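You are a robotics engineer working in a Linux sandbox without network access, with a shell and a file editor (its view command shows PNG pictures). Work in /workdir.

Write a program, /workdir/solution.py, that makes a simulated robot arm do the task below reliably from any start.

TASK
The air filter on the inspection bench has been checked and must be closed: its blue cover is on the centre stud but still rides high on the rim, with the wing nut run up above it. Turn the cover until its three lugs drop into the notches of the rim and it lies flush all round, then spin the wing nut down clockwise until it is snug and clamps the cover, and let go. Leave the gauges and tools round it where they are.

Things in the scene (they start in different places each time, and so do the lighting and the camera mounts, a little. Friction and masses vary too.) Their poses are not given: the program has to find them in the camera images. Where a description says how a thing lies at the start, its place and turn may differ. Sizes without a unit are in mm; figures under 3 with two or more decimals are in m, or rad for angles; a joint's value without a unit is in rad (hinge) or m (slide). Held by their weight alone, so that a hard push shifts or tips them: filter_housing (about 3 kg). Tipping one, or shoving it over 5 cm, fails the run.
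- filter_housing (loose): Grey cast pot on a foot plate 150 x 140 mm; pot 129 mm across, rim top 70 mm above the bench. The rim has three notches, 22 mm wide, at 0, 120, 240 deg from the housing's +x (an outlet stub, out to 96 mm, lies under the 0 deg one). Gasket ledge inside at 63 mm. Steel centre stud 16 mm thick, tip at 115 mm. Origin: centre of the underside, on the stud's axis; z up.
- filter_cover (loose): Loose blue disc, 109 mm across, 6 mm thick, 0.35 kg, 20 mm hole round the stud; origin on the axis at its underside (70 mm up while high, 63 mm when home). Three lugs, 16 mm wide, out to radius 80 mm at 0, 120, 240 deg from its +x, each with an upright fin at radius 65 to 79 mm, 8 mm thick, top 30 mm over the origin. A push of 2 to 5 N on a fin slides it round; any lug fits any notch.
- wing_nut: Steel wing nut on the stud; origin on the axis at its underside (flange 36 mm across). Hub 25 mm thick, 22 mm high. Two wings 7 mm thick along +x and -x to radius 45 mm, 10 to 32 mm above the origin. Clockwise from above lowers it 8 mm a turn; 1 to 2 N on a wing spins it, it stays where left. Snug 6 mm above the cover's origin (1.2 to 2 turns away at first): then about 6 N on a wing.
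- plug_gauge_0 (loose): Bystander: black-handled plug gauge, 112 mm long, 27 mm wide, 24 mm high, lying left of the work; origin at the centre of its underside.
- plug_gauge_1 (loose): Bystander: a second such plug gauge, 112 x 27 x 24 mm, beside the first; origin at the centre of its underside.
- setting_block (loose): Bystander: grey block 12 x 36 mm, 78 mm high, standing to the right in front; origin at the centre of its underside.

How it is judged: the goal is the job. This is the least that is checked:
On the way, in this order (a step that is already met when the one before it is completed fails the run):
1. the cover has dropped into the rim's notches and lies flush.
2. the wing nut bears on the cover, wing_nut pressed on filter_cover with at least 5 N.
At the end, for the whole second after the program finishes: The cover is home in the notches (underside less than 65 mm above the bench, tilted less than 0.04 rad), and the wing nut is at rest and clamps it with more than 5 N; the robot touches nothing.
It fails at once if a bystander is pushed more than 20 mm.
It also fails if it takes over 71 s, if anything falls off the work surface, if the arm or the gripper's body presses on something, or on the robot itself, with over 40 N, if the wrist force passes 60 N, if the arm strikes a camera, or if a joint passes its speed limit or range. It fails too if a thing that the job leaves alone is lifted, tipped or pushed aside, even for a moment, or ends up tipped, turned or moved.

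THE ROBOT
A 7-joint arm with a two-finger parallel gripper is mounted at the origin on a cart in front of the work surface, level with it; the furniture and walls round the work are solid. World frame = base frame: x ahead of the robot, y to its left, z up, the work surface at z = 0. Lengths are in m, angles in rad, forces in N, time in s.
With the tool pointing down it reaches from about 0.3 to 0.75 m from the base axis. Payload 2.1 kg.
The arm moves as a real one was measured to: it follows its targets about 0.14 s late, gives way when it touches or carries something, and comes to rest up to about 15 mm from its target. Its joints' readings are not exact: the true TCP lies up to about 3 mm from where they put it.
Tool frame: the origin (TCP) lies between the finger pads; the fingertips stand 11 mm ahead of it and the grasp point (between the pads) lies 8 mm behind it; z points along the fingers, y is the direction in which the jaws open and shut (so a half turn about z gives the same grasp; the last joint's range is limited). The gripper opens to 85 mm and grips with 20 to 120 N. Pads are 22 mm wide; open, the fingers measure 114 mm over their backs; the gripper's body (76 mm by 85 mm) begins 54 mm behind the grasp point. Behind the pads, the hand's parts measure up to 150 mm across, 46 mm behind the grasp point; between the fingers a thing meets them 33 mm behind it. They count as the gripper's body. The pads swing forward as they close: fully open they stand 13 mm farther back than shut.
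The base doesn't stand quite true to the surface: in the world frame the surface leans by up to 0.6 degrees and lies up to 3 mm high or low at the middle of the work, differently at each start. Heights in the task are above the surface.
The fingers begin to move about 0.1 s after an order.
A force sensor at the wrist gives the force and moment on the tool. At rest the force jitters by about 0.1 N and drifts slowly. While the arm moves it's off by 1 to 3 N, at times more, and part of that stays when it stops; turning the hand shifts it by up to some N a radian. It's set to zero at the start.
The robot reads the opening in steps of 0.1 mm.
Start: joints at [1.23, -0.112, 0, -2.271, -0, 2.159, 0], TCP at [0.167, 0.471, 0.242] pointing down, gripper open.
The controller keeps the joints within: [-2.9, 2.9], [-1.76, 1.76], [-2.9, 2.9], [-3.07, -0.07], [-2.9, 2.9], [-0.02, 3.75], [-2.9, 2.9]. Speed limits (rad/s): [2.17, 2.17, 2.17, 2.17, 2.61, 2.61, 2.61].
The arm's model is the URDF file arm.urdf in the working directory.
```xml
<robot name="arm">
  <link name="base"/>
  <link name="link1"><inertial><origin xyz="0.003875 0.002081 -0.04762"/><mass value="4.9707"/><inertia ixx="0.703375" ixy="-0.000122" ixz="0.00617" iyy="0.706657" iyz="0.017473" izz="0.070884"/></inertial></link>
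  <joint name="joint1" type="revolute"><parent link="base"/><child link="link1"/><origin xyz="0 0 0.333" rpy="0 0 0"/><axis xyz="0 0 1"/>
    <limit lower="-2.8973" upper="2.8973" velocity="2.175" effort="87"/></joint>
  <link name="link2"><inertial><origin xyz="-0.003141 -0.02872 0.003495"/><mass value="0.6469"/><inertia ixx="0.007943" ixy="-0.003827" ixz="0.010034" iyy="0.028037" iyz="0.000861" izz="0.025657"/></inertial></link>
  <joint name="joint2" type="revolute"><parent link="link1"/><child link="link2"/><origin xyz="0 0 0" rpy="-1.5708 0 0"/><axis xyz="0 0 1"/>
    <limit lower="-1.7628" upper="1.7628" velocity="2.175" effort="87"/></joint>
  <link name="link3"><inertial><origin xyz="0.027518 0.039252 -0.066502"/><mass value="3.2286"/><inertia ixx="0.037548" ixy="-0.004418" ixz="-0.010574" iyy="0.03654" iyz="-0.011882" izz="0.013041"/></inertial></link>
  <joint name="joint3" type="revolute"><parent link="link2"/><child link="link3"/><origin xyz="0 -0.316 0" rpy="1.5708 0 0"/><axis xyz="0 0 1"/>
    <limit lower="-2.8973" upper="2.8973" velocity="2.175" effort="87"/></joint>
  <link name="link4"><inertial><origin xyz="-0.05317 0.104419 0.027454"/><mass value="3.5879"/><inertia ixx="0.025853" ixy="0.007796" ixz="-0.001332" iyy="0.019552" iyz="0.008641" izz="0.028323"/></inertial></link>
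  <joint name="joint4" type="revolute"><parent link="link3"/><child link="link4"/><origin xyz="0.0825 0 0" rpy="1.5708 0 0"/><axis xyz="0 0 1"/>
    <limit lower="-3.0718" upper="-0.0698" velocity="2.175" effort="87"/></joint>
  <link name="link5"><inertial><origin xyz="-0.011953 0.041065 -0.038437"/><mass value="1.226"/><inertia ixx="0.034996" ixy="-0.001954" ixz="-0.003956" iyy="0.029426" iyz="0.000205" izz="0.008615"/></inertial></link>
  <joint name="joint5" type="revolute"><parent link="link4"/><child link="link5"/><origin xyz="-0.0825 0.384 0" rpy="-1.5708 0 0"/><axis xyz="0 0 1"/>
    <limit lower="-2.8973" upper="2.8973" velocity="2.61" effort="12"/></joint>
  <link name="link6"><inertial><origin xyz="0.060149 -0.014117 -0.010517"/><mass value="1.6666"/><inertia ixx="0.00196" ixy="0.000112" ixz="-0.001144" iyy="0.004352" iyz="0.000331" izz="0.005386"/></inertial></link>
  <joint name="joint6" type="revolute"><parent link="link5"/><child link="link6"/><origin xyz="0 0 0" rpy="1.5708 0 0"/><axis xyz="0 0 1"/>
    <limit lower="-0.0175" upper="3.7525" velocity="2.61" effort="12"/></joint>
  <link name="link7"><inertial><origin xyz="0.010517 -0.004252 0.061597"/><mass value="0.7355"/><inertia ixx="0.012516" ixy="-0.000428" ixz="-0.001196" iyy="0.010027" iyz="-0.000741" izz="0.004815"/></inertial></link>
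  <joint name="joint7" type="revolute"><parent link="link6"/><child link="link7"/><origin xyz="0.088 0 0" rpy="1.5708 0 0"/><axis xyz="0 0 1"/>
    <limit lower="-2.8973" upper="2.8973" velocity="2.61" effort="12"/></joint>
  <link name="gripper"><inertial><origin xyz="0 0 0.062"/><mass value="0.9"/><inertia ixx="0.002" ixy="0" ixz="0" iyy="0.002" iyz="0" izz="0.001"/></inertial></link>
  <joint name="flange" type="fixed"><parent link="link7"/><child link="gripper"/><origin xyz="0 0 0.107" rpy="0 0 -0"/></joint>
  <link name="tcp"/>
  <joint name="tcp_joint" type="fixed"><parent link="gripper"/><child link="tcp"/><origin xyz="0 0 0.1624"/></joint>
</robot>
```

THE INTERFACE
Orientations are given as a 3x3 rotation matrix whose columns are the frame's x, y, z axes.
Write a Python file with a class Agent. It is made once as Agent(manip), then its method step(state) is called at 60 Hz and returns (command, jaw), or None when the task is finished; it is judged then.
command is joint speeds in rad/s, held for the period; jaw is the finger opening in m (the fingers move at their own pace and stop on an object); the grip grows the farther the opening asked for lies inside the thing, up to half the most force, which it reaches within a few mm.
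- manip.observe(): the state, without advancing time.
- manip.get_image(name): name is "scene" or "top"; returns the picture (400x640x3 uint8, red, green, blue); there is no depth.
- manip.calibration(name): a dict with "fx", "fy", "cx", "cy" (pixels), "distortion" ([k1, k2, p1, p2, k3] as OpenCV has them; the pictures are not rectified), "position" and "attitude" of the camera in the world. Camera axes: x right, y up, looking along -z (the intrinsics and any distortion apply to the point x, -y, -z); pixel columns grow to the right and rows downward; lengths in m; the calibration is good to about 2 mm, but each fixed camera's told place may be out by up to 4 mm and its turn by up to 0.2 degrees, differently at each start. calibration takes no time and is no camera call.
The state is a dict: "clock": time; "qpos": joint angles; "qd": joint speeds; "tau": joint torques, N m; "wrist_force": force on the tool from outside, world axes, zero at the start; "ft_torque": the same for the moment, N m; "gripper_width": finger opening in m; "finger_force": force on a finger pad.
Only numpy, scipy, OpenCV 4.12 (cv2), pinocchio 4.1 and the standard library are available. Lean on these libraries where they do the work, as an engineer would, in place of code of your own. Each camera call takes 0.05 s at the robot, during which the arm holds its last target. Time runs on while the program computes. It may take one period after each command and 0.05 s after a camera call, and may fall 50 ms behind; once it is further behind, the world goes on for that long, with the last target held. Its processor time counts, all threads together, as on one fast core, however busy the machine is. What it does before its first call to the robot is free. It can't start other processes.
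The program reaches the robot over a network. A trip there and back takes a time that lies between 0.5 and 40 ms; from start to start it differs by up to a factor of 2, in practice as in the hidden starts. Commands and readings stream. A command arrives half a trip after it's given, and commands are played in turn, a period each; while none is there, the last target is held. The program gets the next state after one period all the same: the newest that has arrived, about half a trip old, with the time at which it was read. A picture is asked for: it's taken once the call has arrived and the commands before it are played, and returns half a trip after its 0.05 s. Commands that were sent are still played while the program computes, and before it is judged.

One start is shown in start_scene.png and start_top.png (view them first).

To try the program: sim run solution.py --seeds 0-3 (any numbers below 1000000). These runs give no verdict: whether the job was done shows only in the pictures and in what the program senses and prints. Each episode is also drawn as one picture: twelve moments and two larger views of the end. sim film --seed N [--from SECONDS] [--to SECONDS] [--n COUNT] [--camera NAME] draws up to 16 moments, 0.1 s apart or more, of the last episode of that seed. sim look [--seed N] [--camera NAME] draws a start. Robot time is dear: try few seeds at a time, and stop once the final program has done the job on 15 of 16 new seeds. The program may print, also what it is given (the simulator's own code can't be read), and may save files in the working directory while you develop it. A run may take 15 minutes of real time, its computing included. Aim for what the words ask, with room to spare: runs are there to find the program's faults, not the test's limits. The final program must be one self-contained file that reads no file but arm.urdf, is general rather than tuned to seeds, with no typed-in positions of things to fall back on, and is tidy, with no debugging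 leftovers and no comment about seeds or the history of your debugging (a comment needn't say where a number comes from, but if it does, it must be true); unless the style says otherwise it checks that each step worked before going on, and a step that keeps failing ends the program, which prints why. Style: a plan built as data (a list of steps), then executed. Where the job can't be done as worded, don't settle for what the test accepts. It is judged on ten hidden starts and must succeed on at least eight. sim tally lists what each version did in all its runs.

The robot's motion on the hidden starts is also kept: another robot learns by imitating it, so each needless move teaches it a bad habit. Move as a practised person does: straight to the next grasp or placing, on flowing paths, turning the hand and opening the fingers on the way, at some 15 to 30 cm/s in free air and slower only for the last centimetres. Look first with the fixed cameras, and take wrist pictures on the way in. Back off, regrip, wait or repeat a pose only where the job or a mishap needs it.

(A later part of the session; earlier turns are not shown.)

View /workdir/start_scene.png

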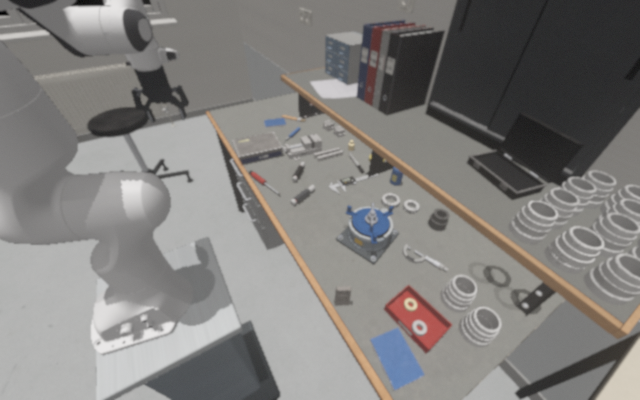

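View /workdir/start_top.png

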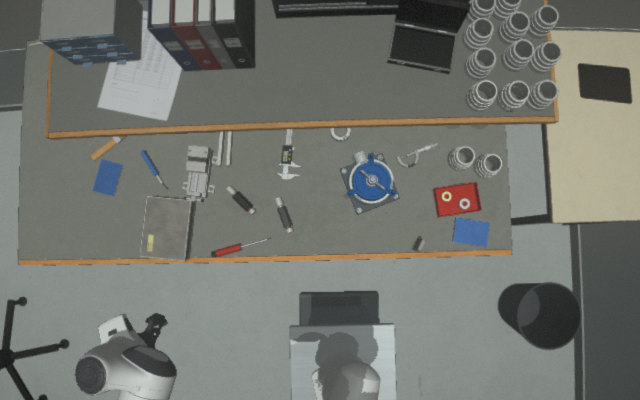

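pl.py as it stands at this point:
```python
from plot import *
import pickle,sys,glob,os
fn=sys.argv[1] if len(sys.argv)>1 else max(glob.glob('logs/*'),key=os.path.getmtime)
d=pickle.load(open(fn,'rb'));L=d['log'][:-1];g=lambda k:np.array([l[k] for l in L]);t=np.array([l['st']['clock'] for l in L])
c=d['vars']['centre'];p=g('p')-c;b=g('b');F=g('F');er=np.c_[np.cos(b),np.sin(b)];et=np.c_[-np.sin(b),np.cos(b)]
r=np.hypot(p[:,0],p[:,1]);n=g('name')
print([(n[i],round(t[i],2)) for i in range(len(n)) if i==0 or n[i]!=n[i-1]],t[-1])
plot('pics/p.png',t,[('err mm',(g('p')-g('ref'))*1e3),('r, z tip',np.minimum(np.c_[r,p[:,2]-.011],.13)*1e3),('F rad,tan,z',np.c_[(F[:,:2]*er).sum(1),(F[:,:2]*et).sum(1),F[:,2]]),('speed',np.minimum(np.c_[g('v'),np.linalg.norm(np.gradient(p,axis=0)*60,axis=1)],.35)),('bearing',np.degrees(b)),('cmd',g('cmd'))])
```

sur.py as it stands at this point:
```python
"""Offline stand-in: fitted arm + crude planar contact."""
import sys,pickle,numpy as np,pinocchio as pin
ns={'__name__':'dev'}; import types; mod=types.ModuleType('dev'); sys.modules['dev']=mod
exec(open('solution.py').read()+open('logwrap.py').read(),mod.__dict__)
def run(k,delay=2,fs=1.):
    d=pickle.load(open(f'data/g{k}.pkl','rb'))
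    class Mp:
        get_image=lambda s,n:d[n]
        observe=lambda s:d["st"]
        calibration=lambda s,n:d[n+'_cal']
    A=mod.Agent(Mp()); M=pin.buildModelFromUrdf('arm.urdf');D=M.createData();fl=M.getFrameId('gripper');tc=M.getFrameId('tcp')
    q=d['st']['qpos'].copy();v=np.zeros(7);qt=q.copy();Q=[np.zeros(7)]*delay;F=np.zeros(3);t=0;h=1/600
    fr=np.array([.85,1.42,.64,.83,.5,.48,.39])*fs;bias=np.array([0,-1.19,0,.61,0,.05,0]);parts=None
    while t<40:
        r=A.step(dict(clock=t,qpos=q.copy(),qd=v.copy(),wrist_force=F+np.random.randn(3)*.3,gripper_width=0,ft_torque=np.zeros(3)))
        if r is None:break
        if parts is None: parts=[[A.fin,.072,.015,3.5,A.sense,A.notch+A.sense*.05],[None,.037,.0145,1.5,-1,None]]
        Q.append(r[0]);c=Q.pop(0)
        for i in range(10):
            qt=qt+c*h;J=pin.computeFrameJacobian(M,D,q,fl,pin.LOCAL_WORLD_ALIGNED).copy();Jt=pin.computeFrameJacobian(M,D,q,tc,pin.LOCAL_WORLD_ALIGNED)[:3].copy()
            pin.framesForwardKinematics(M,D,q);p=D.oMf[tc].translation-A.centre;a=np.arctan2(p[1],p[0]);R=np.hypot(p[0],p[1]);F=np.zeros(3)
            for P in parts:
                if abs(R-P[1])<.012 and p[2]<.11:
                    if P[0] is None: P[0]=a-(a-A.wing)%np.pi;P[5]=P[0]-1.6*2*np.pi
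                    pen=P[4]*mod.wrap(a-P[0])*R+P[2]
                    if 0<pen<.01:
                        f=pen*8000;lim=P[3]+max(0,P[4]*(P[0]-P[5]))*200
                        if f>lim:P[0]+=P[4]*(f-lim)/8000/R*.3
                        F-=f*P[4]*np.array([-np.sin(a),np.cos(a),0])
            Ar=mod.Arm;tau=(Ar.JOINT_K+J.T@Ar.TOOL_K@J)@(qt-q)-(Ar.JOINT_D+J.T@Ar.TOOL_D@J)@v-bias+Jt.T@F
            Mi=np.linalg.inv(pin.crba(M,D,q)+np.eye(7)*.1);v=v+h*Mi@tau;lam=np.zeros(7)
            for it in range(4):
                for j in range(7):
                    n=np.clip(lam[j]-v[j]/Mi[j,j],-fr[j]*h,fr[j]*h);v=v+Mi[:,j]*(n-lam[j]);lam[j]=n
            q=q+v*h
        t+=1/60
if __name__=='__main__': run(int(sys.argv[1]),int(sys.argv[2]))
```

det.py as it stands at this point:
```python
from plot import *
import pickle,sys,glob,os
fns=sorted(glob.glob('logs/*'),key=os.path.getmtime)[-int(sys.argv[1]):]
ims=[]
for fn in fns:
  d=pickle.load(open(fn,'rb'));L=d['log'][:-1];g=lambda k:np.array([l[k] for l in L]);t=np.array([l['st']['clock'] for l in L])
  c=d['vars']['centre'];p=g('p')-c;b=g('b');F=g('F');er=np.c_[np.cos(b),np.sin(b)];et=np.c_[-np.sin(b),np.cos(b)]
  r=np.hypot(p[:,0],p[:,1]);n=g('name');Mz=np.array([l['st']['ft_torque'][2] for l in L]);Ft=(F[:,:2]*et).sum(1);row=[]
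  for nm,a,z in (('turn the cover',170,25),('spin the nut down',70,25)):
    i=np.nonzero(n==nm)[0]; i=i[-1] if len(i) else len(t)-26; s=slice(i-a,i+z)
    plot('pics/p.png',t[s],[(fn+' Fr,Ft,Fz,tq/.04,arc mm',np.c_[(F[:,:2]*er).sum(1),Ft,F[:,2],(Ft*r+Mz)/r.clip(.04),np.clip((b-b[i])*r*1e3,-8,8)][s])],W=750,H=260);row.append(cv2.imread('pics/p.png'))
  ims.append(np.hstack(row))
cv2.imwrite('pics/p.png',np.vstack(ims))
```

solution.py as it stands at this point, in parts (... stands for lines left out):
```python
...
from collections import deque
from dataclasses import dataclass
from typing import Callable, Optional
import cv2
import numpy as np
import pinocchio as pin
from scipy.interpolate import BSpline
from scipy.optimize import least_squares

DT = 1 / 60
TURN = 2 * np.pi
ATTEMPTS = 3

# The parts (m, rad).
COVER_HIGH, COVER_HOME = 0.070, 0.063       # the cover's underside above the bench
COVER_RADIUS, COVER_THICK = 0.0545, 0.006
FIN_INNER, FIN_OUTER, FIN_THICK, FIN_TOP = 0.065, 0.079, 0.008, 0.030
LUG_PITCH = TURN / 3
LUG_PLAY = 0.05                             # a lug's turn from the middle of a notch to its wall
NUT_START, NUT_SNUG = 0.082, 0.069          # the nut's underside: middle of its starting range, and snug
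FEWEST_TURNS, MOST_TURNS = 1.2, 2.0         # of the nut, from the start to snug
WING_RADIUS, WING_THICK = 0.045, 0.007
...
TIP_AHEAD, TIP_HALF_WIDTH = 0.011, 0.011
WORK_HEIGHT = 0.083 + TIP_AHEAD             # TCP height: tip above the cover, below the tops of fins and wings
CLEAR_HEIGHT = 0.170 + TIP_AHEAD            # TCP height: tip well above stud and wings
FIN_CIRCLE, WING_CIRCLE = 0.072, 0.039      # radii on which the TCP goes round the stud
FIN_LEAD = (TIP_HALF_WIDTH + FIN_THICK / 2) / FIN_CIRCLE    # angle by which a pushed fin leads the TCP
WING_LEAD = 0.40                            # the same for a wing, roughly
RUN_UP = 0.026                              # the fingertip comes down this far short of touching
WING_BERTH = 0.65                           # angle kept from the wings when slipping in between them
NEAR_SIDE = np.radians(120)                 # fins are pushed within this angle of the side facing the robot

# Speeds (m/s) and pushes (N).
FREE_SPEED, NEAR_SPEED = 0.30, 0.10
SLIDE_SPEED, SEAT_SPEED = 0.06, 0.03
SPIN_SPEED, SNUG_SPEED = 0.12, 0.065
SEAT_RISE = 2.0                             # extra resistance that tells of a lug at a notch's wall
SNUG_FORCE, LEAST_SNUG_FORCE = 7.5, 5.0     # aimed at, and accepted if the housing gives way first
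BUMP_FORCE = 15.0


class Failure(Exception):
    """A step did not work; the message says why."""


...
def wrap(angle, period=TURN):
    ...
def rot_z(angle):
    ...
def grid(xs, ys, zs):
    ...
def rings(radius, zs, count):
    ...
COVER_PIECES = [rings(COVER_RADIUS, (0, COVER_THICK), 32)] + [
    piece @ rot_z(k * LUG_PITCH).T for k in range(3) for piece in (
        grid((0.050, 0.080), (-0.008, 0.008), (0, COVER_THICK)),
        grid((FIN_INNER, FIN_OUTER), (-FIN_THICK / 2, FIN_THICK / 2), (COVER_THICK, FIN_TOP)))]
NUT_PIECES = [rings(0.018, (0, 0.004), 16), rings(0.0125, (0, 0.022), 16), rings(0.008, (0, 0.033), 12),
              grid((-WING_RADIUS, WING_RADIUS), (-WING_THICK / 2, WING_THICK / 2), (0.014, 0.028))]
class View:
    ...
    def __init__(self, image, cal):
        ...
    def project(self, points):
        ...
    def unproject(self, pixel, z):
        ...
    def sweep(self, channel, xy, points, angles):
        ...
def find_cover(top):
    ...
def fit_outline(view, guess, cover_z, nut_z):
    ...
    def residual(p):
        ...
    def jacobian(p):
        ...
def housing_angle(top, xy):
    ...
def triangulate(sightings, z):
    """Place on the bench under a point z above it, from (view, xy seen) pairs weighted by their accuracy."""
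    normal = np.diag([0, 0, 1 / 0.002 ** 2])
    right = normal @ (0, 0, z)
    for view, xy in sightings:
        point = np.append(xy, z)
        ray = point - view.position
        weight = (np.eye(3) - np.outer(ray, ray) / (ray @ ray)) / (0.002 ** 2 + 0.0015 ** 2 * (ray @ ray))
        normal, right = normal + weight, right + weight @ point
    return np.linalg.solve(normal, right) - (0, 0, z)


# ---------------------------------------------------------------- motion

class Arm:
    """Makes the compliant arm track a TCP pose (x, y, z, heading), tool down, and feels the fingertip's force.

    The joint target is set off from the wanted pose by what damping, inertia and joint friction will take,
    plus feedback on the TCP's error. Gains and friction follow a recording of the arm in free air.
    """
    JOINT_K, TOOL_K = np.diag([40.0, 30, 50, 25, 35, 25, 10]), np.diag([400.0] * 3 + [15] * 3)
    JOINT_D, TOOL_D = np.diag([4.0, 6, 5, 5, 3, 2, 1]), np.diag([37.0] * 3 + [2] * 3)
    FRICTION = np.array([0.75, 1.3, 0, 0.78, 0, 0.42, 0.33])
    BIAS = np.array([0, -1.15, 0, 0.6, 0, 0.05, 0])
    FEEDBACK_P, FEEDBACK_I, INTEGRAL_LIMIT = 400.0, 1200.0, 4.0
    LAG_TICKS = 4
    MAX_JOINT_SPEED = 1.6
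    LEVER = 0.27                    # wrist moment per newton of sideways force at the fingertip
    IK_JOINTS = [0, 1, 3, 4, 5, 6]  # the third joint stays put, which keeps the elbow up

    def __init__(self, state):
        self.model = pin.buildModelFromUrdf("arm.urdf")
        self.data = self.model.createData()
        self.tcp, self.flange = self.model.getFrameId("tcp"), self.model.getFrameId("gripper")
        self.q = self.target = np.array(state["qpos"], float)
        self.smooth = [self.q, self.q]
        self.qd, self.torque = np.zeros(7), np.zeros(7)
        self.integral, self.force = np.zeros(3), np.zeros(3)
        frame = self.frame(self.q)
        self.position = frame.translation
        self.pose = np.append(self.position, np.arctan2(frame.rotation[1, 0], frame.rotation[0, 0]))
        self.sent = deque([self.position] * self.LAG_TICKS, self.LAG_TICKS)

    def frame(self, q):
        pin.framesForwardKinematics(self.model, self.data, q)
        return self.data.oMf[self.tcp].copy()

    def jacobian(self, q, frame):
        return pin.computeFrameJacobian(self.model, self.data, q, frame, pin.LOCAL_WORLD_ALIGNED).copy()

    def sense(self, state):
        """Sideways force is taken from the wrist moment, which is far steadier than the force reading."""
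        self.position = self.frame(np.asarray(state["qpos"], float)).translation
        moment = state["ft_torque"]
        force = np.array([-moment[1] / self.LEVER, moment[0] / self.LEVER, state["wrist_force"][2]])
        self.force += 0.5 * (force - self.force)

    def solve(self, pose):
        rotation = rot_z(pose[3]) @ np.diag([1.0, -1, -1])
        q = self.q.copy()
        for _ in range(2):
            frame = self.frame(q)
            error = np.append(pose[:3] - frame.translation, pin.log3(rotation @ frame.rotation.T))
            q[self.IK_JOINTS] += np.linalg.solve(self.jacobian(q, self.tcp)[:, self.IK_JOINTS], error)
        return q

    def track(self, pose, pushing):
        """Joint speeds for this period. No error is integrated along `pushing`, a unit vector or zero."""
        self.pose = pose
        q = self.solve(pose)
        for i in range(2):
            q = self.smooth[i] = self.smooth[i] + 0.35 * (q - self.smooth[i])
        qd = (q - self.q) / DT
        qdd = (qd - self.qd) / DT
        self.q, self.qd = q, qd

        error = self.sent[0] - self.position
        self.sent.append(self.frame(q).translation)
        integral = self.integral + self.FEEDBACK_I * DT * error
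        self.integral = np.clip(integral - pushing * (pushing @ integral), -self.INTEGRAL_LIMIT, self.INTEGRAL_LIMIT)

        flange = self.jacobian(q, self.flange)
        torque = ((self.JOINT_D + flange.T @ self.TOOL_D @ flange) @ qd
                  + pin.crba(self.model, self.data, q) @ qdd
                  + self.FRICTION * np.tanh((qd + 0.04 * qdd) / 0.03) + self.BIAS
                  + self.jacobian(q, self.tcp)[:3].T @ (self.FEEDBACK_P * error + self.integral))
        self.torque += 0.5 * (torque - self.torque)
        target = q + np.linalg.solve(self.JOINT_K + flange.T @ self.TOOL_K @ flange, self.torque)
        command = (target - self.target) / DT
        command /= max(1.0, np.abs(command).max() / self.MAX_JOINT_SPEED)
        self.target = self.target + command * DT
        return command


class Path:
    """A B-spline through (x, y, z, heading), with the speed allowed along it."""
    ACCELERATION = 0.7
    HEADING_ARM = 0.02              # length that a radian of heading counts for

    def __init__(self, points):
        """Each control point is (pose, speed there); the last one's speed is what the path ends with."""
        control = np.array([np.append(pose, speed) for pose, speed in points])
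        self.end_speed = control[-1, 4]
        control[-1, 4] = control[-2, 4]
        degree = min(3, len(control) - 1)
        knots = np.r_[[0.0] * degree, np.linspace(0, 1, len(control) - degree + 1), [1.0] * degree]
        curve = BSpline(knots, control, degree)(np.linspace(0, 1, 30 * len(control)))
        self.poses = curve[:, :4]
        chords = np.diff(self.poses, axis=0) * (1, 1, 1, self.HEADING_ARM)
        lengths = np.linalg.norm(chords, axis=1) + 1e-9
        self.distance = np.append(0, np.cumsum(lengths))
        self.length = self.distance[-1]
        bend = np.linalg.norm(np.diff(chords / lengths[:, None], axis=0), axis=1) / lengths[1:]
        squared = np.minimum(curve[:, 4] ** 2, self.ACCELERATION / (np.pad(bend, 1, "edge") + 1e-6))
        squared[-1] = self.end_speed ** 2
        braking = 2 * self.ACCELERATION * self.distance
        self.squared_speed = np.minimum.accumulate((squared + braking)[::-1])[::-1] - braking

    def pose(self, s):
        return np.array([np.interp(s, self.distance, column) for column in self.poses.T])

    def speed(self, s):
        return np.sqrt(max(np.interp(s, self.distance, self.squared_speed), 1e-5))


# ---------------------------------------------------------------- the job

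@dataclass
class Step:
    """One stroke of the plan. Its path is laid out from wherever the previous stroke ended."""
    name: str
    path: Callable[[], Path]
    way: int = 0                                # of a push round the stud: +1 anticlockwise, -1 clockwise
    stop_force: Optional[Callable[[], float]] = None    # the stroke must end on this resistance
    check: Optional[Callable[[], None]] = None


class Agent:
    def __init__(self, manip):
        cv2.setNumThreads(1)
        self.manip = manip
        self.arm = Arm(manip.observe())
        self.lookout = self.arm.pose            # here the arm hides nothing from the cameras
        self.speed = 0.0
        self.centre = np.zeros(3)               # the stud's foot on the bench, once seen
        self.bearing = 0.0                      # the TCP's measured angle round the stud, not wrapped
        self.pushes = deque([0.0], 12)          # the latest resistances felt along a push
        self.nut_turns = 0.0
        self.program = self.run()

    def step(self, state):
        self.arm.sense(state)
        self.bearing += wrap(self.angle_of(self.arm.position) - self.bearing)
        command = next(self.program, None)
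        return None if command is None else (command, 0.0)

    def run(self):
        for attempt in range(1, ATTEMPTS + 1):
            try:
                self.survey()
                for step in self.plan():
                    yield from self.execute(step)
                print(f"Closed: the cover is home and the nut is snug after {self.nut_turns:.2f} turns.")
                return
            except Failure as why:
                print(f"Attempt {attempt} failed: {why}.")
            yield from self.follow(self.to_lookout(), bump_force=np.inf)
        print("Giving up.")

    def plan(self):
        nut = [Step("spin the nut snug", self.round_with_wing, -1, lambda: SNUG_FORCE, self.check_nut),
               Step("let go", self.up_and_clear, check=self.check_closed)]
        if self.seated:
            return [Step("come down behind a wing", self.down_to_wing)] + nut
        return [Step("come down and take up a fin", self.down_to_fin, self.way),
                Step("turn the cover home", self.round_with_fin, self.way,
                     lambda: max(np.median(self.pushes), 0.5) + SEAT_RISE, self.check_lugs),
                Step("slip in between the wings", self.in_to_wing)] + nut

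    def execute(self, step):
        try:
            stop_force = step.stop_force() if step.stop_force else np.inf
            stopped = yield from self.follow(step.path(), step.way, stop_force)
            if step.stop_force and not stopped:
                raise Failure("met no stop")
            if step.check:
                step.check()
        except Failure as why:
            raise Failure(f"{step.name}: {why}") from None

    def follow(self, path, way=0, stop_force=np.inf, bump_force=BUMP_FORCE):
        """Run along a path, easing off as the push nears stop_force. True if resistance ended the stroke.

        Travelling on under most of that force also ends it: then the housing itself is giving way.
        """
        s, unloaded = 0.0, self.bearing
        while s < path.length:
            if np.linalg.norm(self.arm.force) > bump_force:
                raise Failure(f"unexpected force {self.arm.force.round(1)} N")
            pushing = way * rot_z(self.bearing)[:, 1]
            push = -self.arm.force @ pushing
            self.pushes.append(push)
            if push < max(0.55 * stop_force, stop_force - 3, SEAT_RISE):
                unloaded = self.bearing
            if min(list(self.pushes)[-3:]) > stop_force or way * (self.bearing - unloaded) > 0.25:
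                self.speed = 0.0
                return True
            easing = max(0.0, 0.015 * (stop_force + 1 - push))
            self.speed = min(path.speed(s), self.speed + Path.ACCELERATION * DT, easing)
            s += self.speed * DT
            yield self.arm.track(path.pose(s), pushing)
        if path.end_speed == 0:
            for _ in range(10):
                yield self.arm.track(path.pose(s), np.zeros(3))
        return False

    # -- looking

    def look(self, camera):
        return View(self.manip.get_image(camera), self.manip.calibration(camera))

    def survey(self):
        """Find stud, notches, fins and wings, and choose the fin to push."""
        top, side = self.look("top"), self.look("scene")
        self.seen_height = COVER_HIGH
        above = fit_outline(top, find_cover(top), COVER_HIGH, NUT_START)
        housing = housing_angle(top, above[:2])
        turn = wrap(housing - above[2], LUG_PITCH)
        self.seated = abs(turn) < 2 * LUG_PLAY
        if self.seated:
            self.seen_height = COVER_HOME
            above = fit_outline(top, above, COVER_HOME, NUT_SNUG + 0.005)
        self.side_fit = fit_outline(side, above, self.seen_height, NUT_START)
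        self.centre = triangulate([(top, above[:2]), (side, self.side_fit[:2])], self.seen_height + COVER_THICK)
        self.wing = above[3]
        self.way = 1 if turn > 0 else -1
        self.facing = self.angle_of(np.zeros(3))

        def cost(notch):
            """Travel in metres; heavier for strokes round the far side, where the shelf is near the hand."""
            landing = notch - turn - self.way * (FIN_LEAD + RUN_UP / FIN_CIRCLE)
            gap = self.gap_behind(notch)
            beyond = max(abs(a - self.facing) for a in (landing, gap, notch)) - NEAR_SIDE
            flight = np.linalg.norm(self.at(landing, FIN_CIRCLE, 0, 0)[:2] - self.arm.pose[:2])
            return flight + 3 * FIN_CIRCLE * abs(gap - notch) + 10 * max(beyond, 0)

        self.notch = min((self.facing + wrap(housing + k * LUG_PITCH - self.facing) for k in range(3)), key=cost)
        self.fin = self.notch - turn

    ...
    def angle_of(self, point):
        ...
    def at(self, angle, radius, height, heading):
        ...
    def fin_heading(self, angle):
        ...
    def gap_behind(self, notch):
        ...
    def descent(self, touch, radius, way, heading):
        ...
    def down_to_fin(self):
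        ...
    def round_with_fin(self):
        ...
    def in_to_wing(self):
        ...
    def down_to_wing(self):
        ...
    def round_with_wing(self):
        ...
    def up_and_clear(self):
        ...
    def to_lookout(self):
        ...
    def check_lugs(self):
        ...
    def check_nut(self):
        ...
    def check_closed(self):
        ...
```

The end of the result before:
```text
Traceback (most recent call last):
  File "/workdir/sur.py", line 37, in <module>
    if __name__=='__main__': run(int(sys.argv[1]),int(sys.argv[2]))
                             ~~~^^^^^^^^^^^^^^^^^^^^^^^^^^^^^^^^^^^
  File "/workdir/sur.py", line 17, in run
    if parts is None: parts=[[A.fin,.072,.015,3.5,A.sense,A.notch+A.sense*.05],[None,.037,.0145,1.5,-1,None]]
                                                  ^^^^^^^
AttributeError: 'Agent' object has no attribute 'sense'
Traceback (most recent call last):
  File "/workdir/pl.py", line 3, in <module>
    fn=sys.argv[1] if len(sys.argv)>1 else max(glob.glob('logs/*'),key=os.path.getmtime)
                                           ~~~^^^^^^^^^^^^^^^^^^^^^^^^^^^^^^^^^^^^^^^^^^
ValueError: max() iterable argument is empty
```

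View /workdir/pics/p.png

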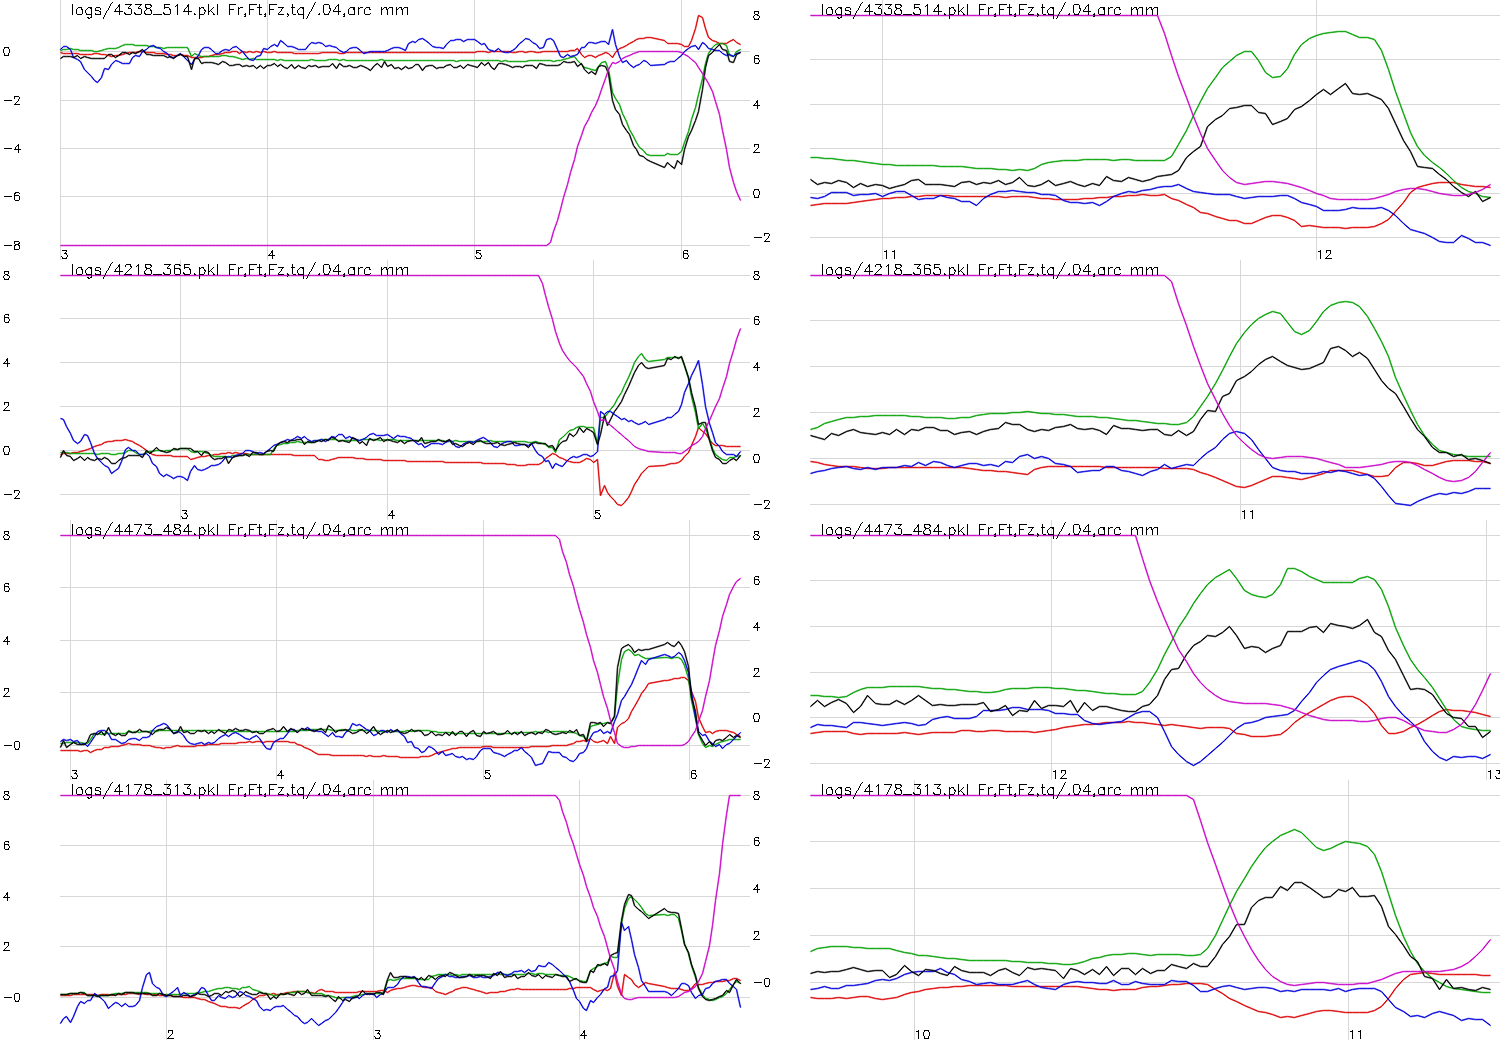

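```bash
cd /workdir; python3 - <<'E'
s=open('solution.py').read()
def R(a,b):
    global s
    assert a in s,a
    s=s.replace(a,b)
R('''    stop_force: Optional[Callable[[], float]] = None    # the stroke must end on this resistance
    check: Optional[Callable[[], None]] = None
''','''    stop_force: Optional[Callable[[], float]] = None    # the stroke must end on this resistance,
    give_force: float = np.inf                  # or on going on under this one: the housing is then giving way
    bump_force: float = BUMP_FORCE
    check: Optional[Callable[[], None]] = None
''')
R('''            yield from self.follow(self.to_lookout(), bump_force=np.inf)''','''            yield from self.execute(Step("withdraw", self.to_lookout, bump_force=np.inf))''')
R('''        nut = [Step("spin the nut snug", self.round_with_wing, -1, lambda: SNUG_FORCE, self.check_nut),''','''        nut = [Step("spin the nut snug", self.round_with_wing, way=-1,
                    stop_force=lambda: SNUG_FORCE, give_force=BEARING_FORCE, check=self.check_nut),''')
R('''self.down_to_fin, self.way),
                Step("turn the cover home", self.round_with_fin, self.way,
                     lambda: max(np.median(self.pushes), 0.5) + SEAT_RISE, self.check_lugs),''','''self.down_to_fin, way=self.way),
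                Step("turn the cover home", self.round_with_fin, way=self.way,
                     stop_force=lambda: max(np.median(self.pushes), 0.7) + SEAT_RISE, check=self.check_lugs),''')
a=s.index("    def execute(self");b=s.index("    # -- looking")
s=s[:a]+'''    def execute(self, step):
        try:
            yield from self.follow(step)
            if step.check:
                step.check()
        except Failure as why:
            raise Failure(f"{step.name}: {why}") from None

    def follow(self, step):
        """Run along the step's path, easing off as a push nears its stop force."""
        path, stop_force = step.path(), step.stop_force() if step.stop_force else np.inf
        s, unloaded = 0.0, self.bearing
        while s < path.length:
            if np.linalg.norm(self.arm.force) > step.bump_force:
                raise Failure(f"unexpected force {self.arm.force.round(1)} N")
            pushing = step.way * rot_z(self.bearing)[:, 1]
            push = -self.arm.force @ pushing
            self.pushes.append(push)
            if push < step.give_force:
                unloaded = self.bearing
            if min(list(self.pushes)[-3:]) > stop_force or abs(self.bearing - unloaded) > GIVE_ANGLE:
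                self.speed = 0.0
                return
            easing = max(0.0, 0.02 * (stop_force + 1 - push))
            self.speed = min(path.speed(s), self.speed + Path.ACCELERATION * DT, easing)
            s += self.speed * DT
            yield self.arm.track(path.pose(s), pushing)
        if step.stop_force:
            raise Failure("met no stop")
        if path.end_speed == 0:
            for _ in range(SETTLE_TICKS):
                yield self.arm.track(path.pose(s), np.zeros(3))

'''+s[b:]
R("BUMP_FORCE = 15.0","BEARING_FORCE, GIVE_ANGLE = 4.0, 0.25       # a nut that resists this much is snug within this angle (rad)\nBUMP_FORCE = 15.0")
R("ATTEMPTS = 3","ATTEMPTS = 3\nSETTLE_TICKS = 10")
R("        self.seen_height = COVER_HIGH\n","")
R('''        if self.seated:
            self.seen_height = COVER_HOME
            above = fit_outline(top, above, COVER_HOME, NUT_SNUG + 0.005)
''','''        cover_z, nut_z = (COVER_HOME, (NUT_START + NUT_SNUG) / 2) if self.seated else (COVER_HIGH, NUT_START)
        if self.seated:
            above = fit_outline(top, above, cover_z, nut_z)
''')
R("above, self.seen_height, NUT_START)","above, cover_z, nut_z)");R("self.seen_height + ","cover_z + ")
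open('solution.py','w').write(s)
E
sed -i 's/A.sense/A.way/g; s/ft_torque=np.zeros(3)/ft_torque=np.cross([0,0,-.27],F)/; s/,3.5,A/,.3,A/; s/.0145,1.5/.0145,.2/; s/R\*.3/R/' sur.py; python3 sur.py 1 2; python3 pl.py
```

View /workdir/pics/p.png

```text
way -1 fin [118.  97. 120.] miss 1.0 c [ 0.511  0.008 -0.   ] side-fused [-3.  -0.2]
snug [7.2 7.8 8.5 9.3] [ 0.4953 -0.0251  0.0972]
final shift [4.1 6.2] [10.2 16.7] rise 7.3
Attempt 1 failed: let go: the cover seems to ride 7 mm high.
way -1 fin [118.  97. 120.] miss 1.3 c [ 0.511  0.008 -0.   ] side-fused [-3.  -0.2]
snug [ 5.4  9.8 11.8 10.9] [ 0.4946 -0.0248  0.0962]
final shift [4.2 6.5] [10.4 19.6] rise 7.6
Attempt 2 failed: let go: the cover seems to ride 8 mm high.
way -1 fin [118.  97. 120.] miss 1.5 c [ 0.511  0.008 -0.   ] side-fused [-3.  -0.2]
snug [ 3.4  9.5 12.4 11.7] [ 0.4941 -0.0247  0.0961]
final shift [4.2 6.7] [ 9.5 16.8] rise 7.8
Attempt 3 failed: let go: the cover seems to ride 8 mm high.
Giving up.
/workdir/logs/4178_313.pkl
[(np.str_('come down and take up a fin'), np.float64(0.0)), (np.str_('turn the cover home'), np.float64(3.07)), (np.str_('slip in between the wings'), np.float64(3.88)), (np.str_('spin the nut snug'), np.float64(4.57)), (np.str_('let go'), np.float64(9.15)), (np.str_('withdraw'), np.float64(10.15)), (np.str_('come down and take up a fin'), np.float64(12.97)), (np.str_('turn the cover home'), np.float64(16.03)), (np.str_('slip in between the wings'), np.float64(16.9)), (np.str_('spin the nut snug'), np.float64(17.6)), (np.str_('let go'), np.float64(19.18)), (np.str_('withdraw'), np.float64(20.18)), (np.str_('come down and take up a fin'), np.float64(23.0)), (np.str_('turn the cover home'), np.float64(26.05)), (np.str_('slip in between the wings'), np.float64(26.92)), (np.str_('spin the nut snug'), np.float64(27.62)), (np.str_('let go'), np.float64(29.2)), (np.str_('withdraw'), np.float64(30.2))] 32.99999999999941
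```

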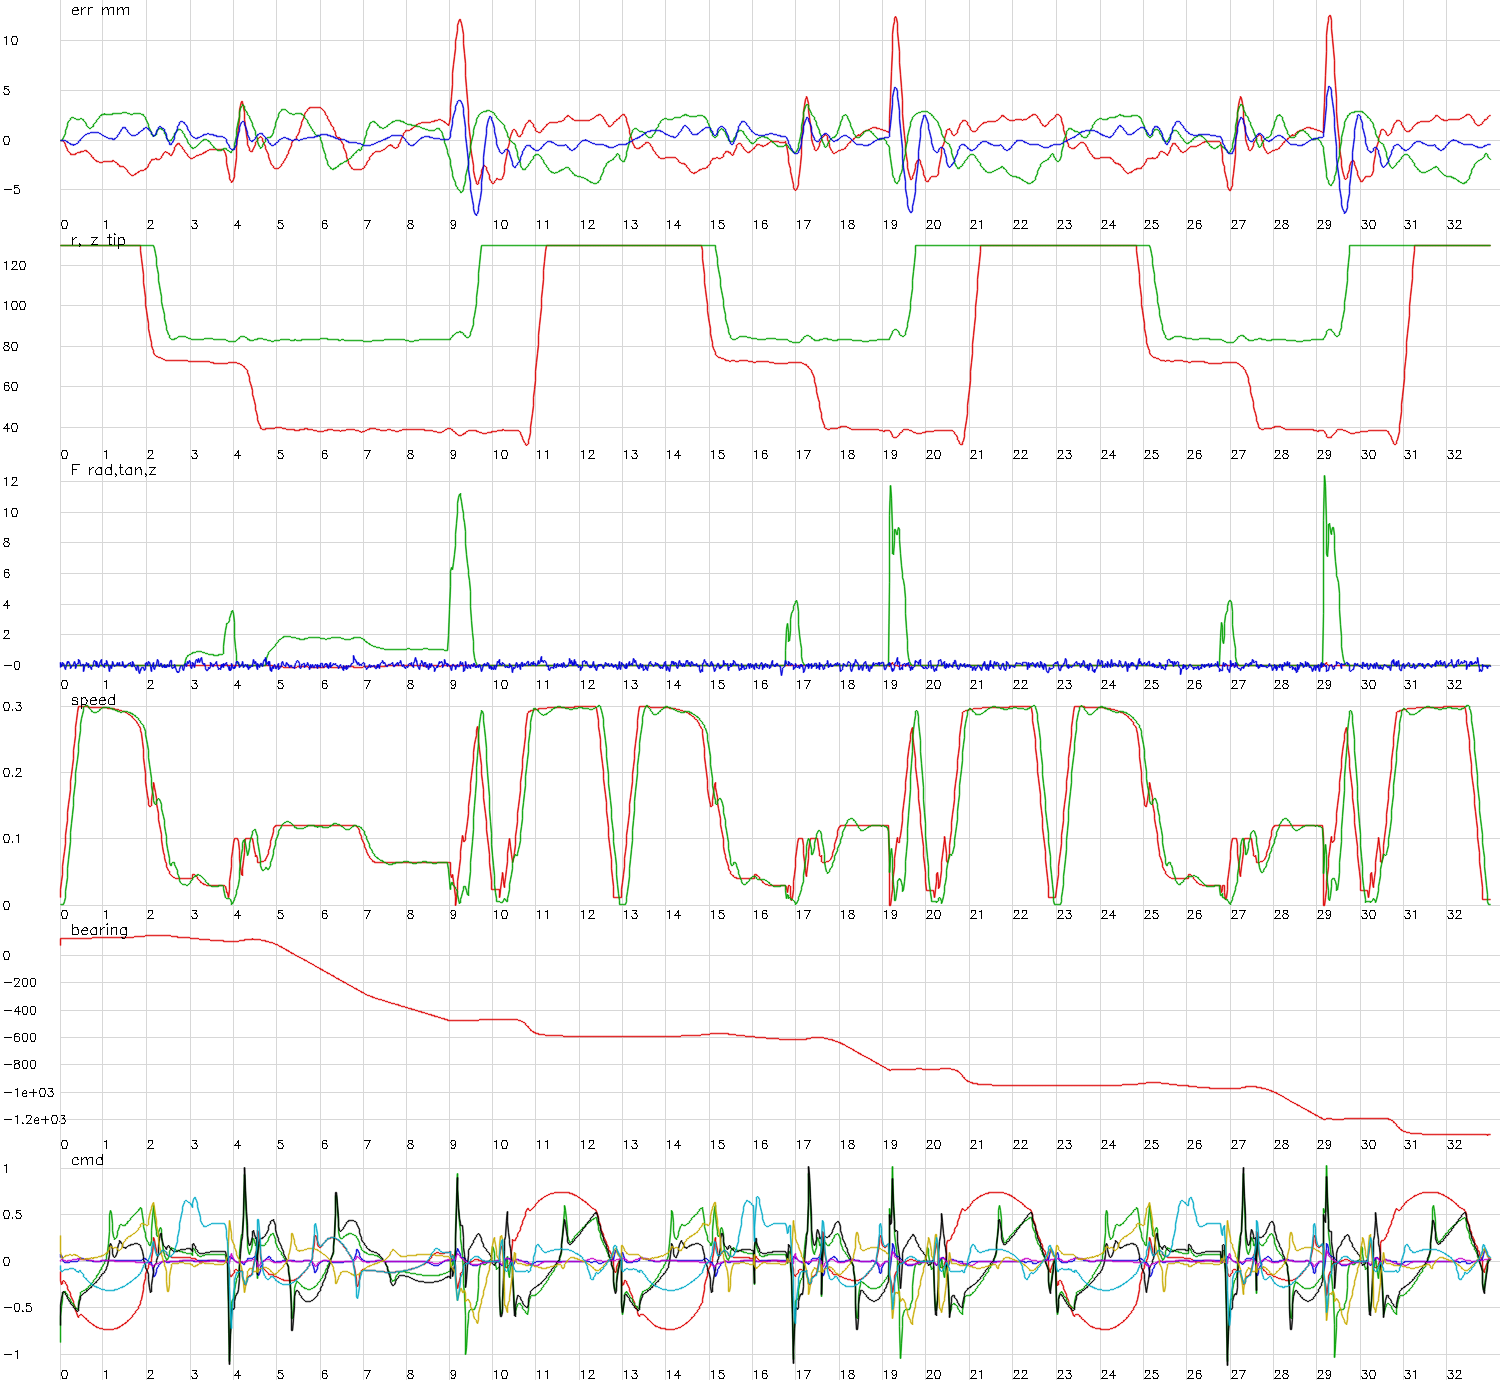

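```bash
cd /workdir; rm logs/*; cat solution.py logwrap.py > dev.py; (cat dev.py; cat <<'E'
_cc=Agent.check_closed
def _f(s):
    _cc(s)
    if not s.seated: raise Failure('forced')
Agent.check_closed=_f
E
) > dev2.py; sim run dev.py --seeds 4-6; sim run dev2.py --seeds 0; sed -i "s/turn the cover'/turn the cover home'/; s/spin the nut down/spin the nut snug/" det.py; python3 det.py 4; cp pics/p.png pics/d.png; python3 pl.py
```

View /workdir/pics/d.png

View /workdir/pics/p.png

```text
seed 4: ran (11.19 s, 0.09 s of it while the program computed)
  peaks (forces smoothed over 0.04 s; joint_speed as a share of its limit): {'wrist_N': 7.62, 'joint_speed': 0.35}
  printed:
    way -1 fin [128.  96. 139.] miss 2.6 c [0.497 0.01  0.   ] side-fused [1.5 1.2]
    snug [7.4 7.6 7.7 7.7] [0.5347 0.0061 0.0943]
    final shift [ 1.6 -0.7] [-0.8 -4.6] rise 0.3
    Closed: the cover is home and the nut is snug after 1.36 turns.
    /workdir/logs/4457_486.pkl
seed 5: ran (13.18 s)
  peaks (forces smoothed over 0.04 s; joint_speed as a share of its limit): {'wrist_N': 8.59, 'joint_speed': 0.43}
  printed:
    way -1 fin [249. 227. 246.] miss -2.7 c [0.462 0.124 0.   ] side-fused [0.9 0.7]
    snug [7.5 7.6 7.9 8.2] [0.4254 0.1224 0.0943]
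    final shift [-1.3  0.4] [ 0.3 -3.8] rise -0.2
    Closed: the cover is home and the nut is snug after 1.99 turns.
    /workdir/logs/4116_346.pkl
seed 6: ran (29.37 s, 0.17 s of it while the program computed)
  peaks (forces smoothed over 0.04 s; joint_speed as a share of its limit): {'wrist_N': 6.78, 'joint_speed': 0.41}
  printed:
    way -1 fin [158. 113. 132.] miss -1.2 c [ 0.449 -0.044  0.001] side-fused [1.4 2.6]
    snug [6.1 6.2 6.2 6.2] [ 0.4128 -0.0438  0.0954]
    final shift [ 1.7 11.5] [-4.8  2.6] rise 13.4
    Attempt 1 failed: let go: the cover seems to ride 13 mm high.
    snug [6.2 6.1 6.  5.9] [ 0.4131 -0.0284  0.096 ]
    final shift [ 0.8 14.2] [-5.9  3. ] rise 15.5
    Attempt 2 failed: let go: the cover seems to ride 16 mm high.
    snug [6.1 6.  5.9 5.9] [ 0.4139 -0.0117  0.0955]
    final shift [ 2.2 14.1] [-5.8  2.1] rise 16.0
    Attempt 3 failed: let go: the cover seems to ride 16 mm high.
    Giving up.
    /workdir/logs/4301_250.pkl
seed 4 drawn, picture: /workdir/pics/film_15_4.png
seed 5 drawn, picture: /workdir/pics/film_15_5.png
seed 6 drawn, picture: /workdir/pics/film_15_6.png
3 run
seed 0: ran (31.18 s, 0.16 s of it while the program computed)
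  peaks (forces smoothed over 0.04 s; joint_speed as a share of its limit): {'wrist_N': 8.16, 'joint_speed': 0.63}
  printed:
    way 1 fin [172. 213. 148.] miss -0.7 c [ 0.592 -0.009  0.   ] side-fused [0.2 1.7]
    snug [7.4 7.6 7.8 7.9] [ 0.5558 -0.0029  0.0943]
    final shift [1.1 1.6] [-1.9 -5.2] rise 1.7
    Attempt 1 failed: let go: forced.
    snug [7.4 7.5 7.6 7.6] [0.5558 0.005  0.0963]
    final shift [2.7 5.3] [-3.1 -2.7] rise 5.4
    Attempt 2 failed: let go: the cover seems to ride 5 mm high.
    snug [6.8 6.7 6.6 6.6] [0.5623 0.0182 0.0964]
    final shift [7.4 9.2] [-6.6  3.1] rise 10.8
    Attempt 3 failed: let go: the cover seems to ride 11 mm high.
    Giving up.
    /workdir/logs/4338_514.pkl
seed 0 drawn, picture: /workdir/pics/film_16_0.png
1 run
[(np.str_('come down and take up a fin'), np.float64(0.0)), (np.str_('turn the cover home'), np.float64(3.42)), (np.str_('slip in between the wings'), np.float64(4.55)), (np.str_('spin the nut snug'), np.float64(5.68)), (np.str_('let go'), np.float64(11.17)), (np.str_('withdraw'), np.float64(12.17)), (np.str_('come down behind a wing'), np.float64(15.07)), (np.str_('spin the nut snug'), np.float64(18.08)), (np.str_('let go'), np.float64(18.55)), (np.str_('withdraw'), np.float64(19.55)), (np.str_('come down behind a wing'), np.float64(22.43)), (np.str_('spin the nut snug'), np.float64(25.43)), (np.str_('let go'), np.float64(26.03)), (np.str_('withdraw'), np.float64(27.03))] 29.8667
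```

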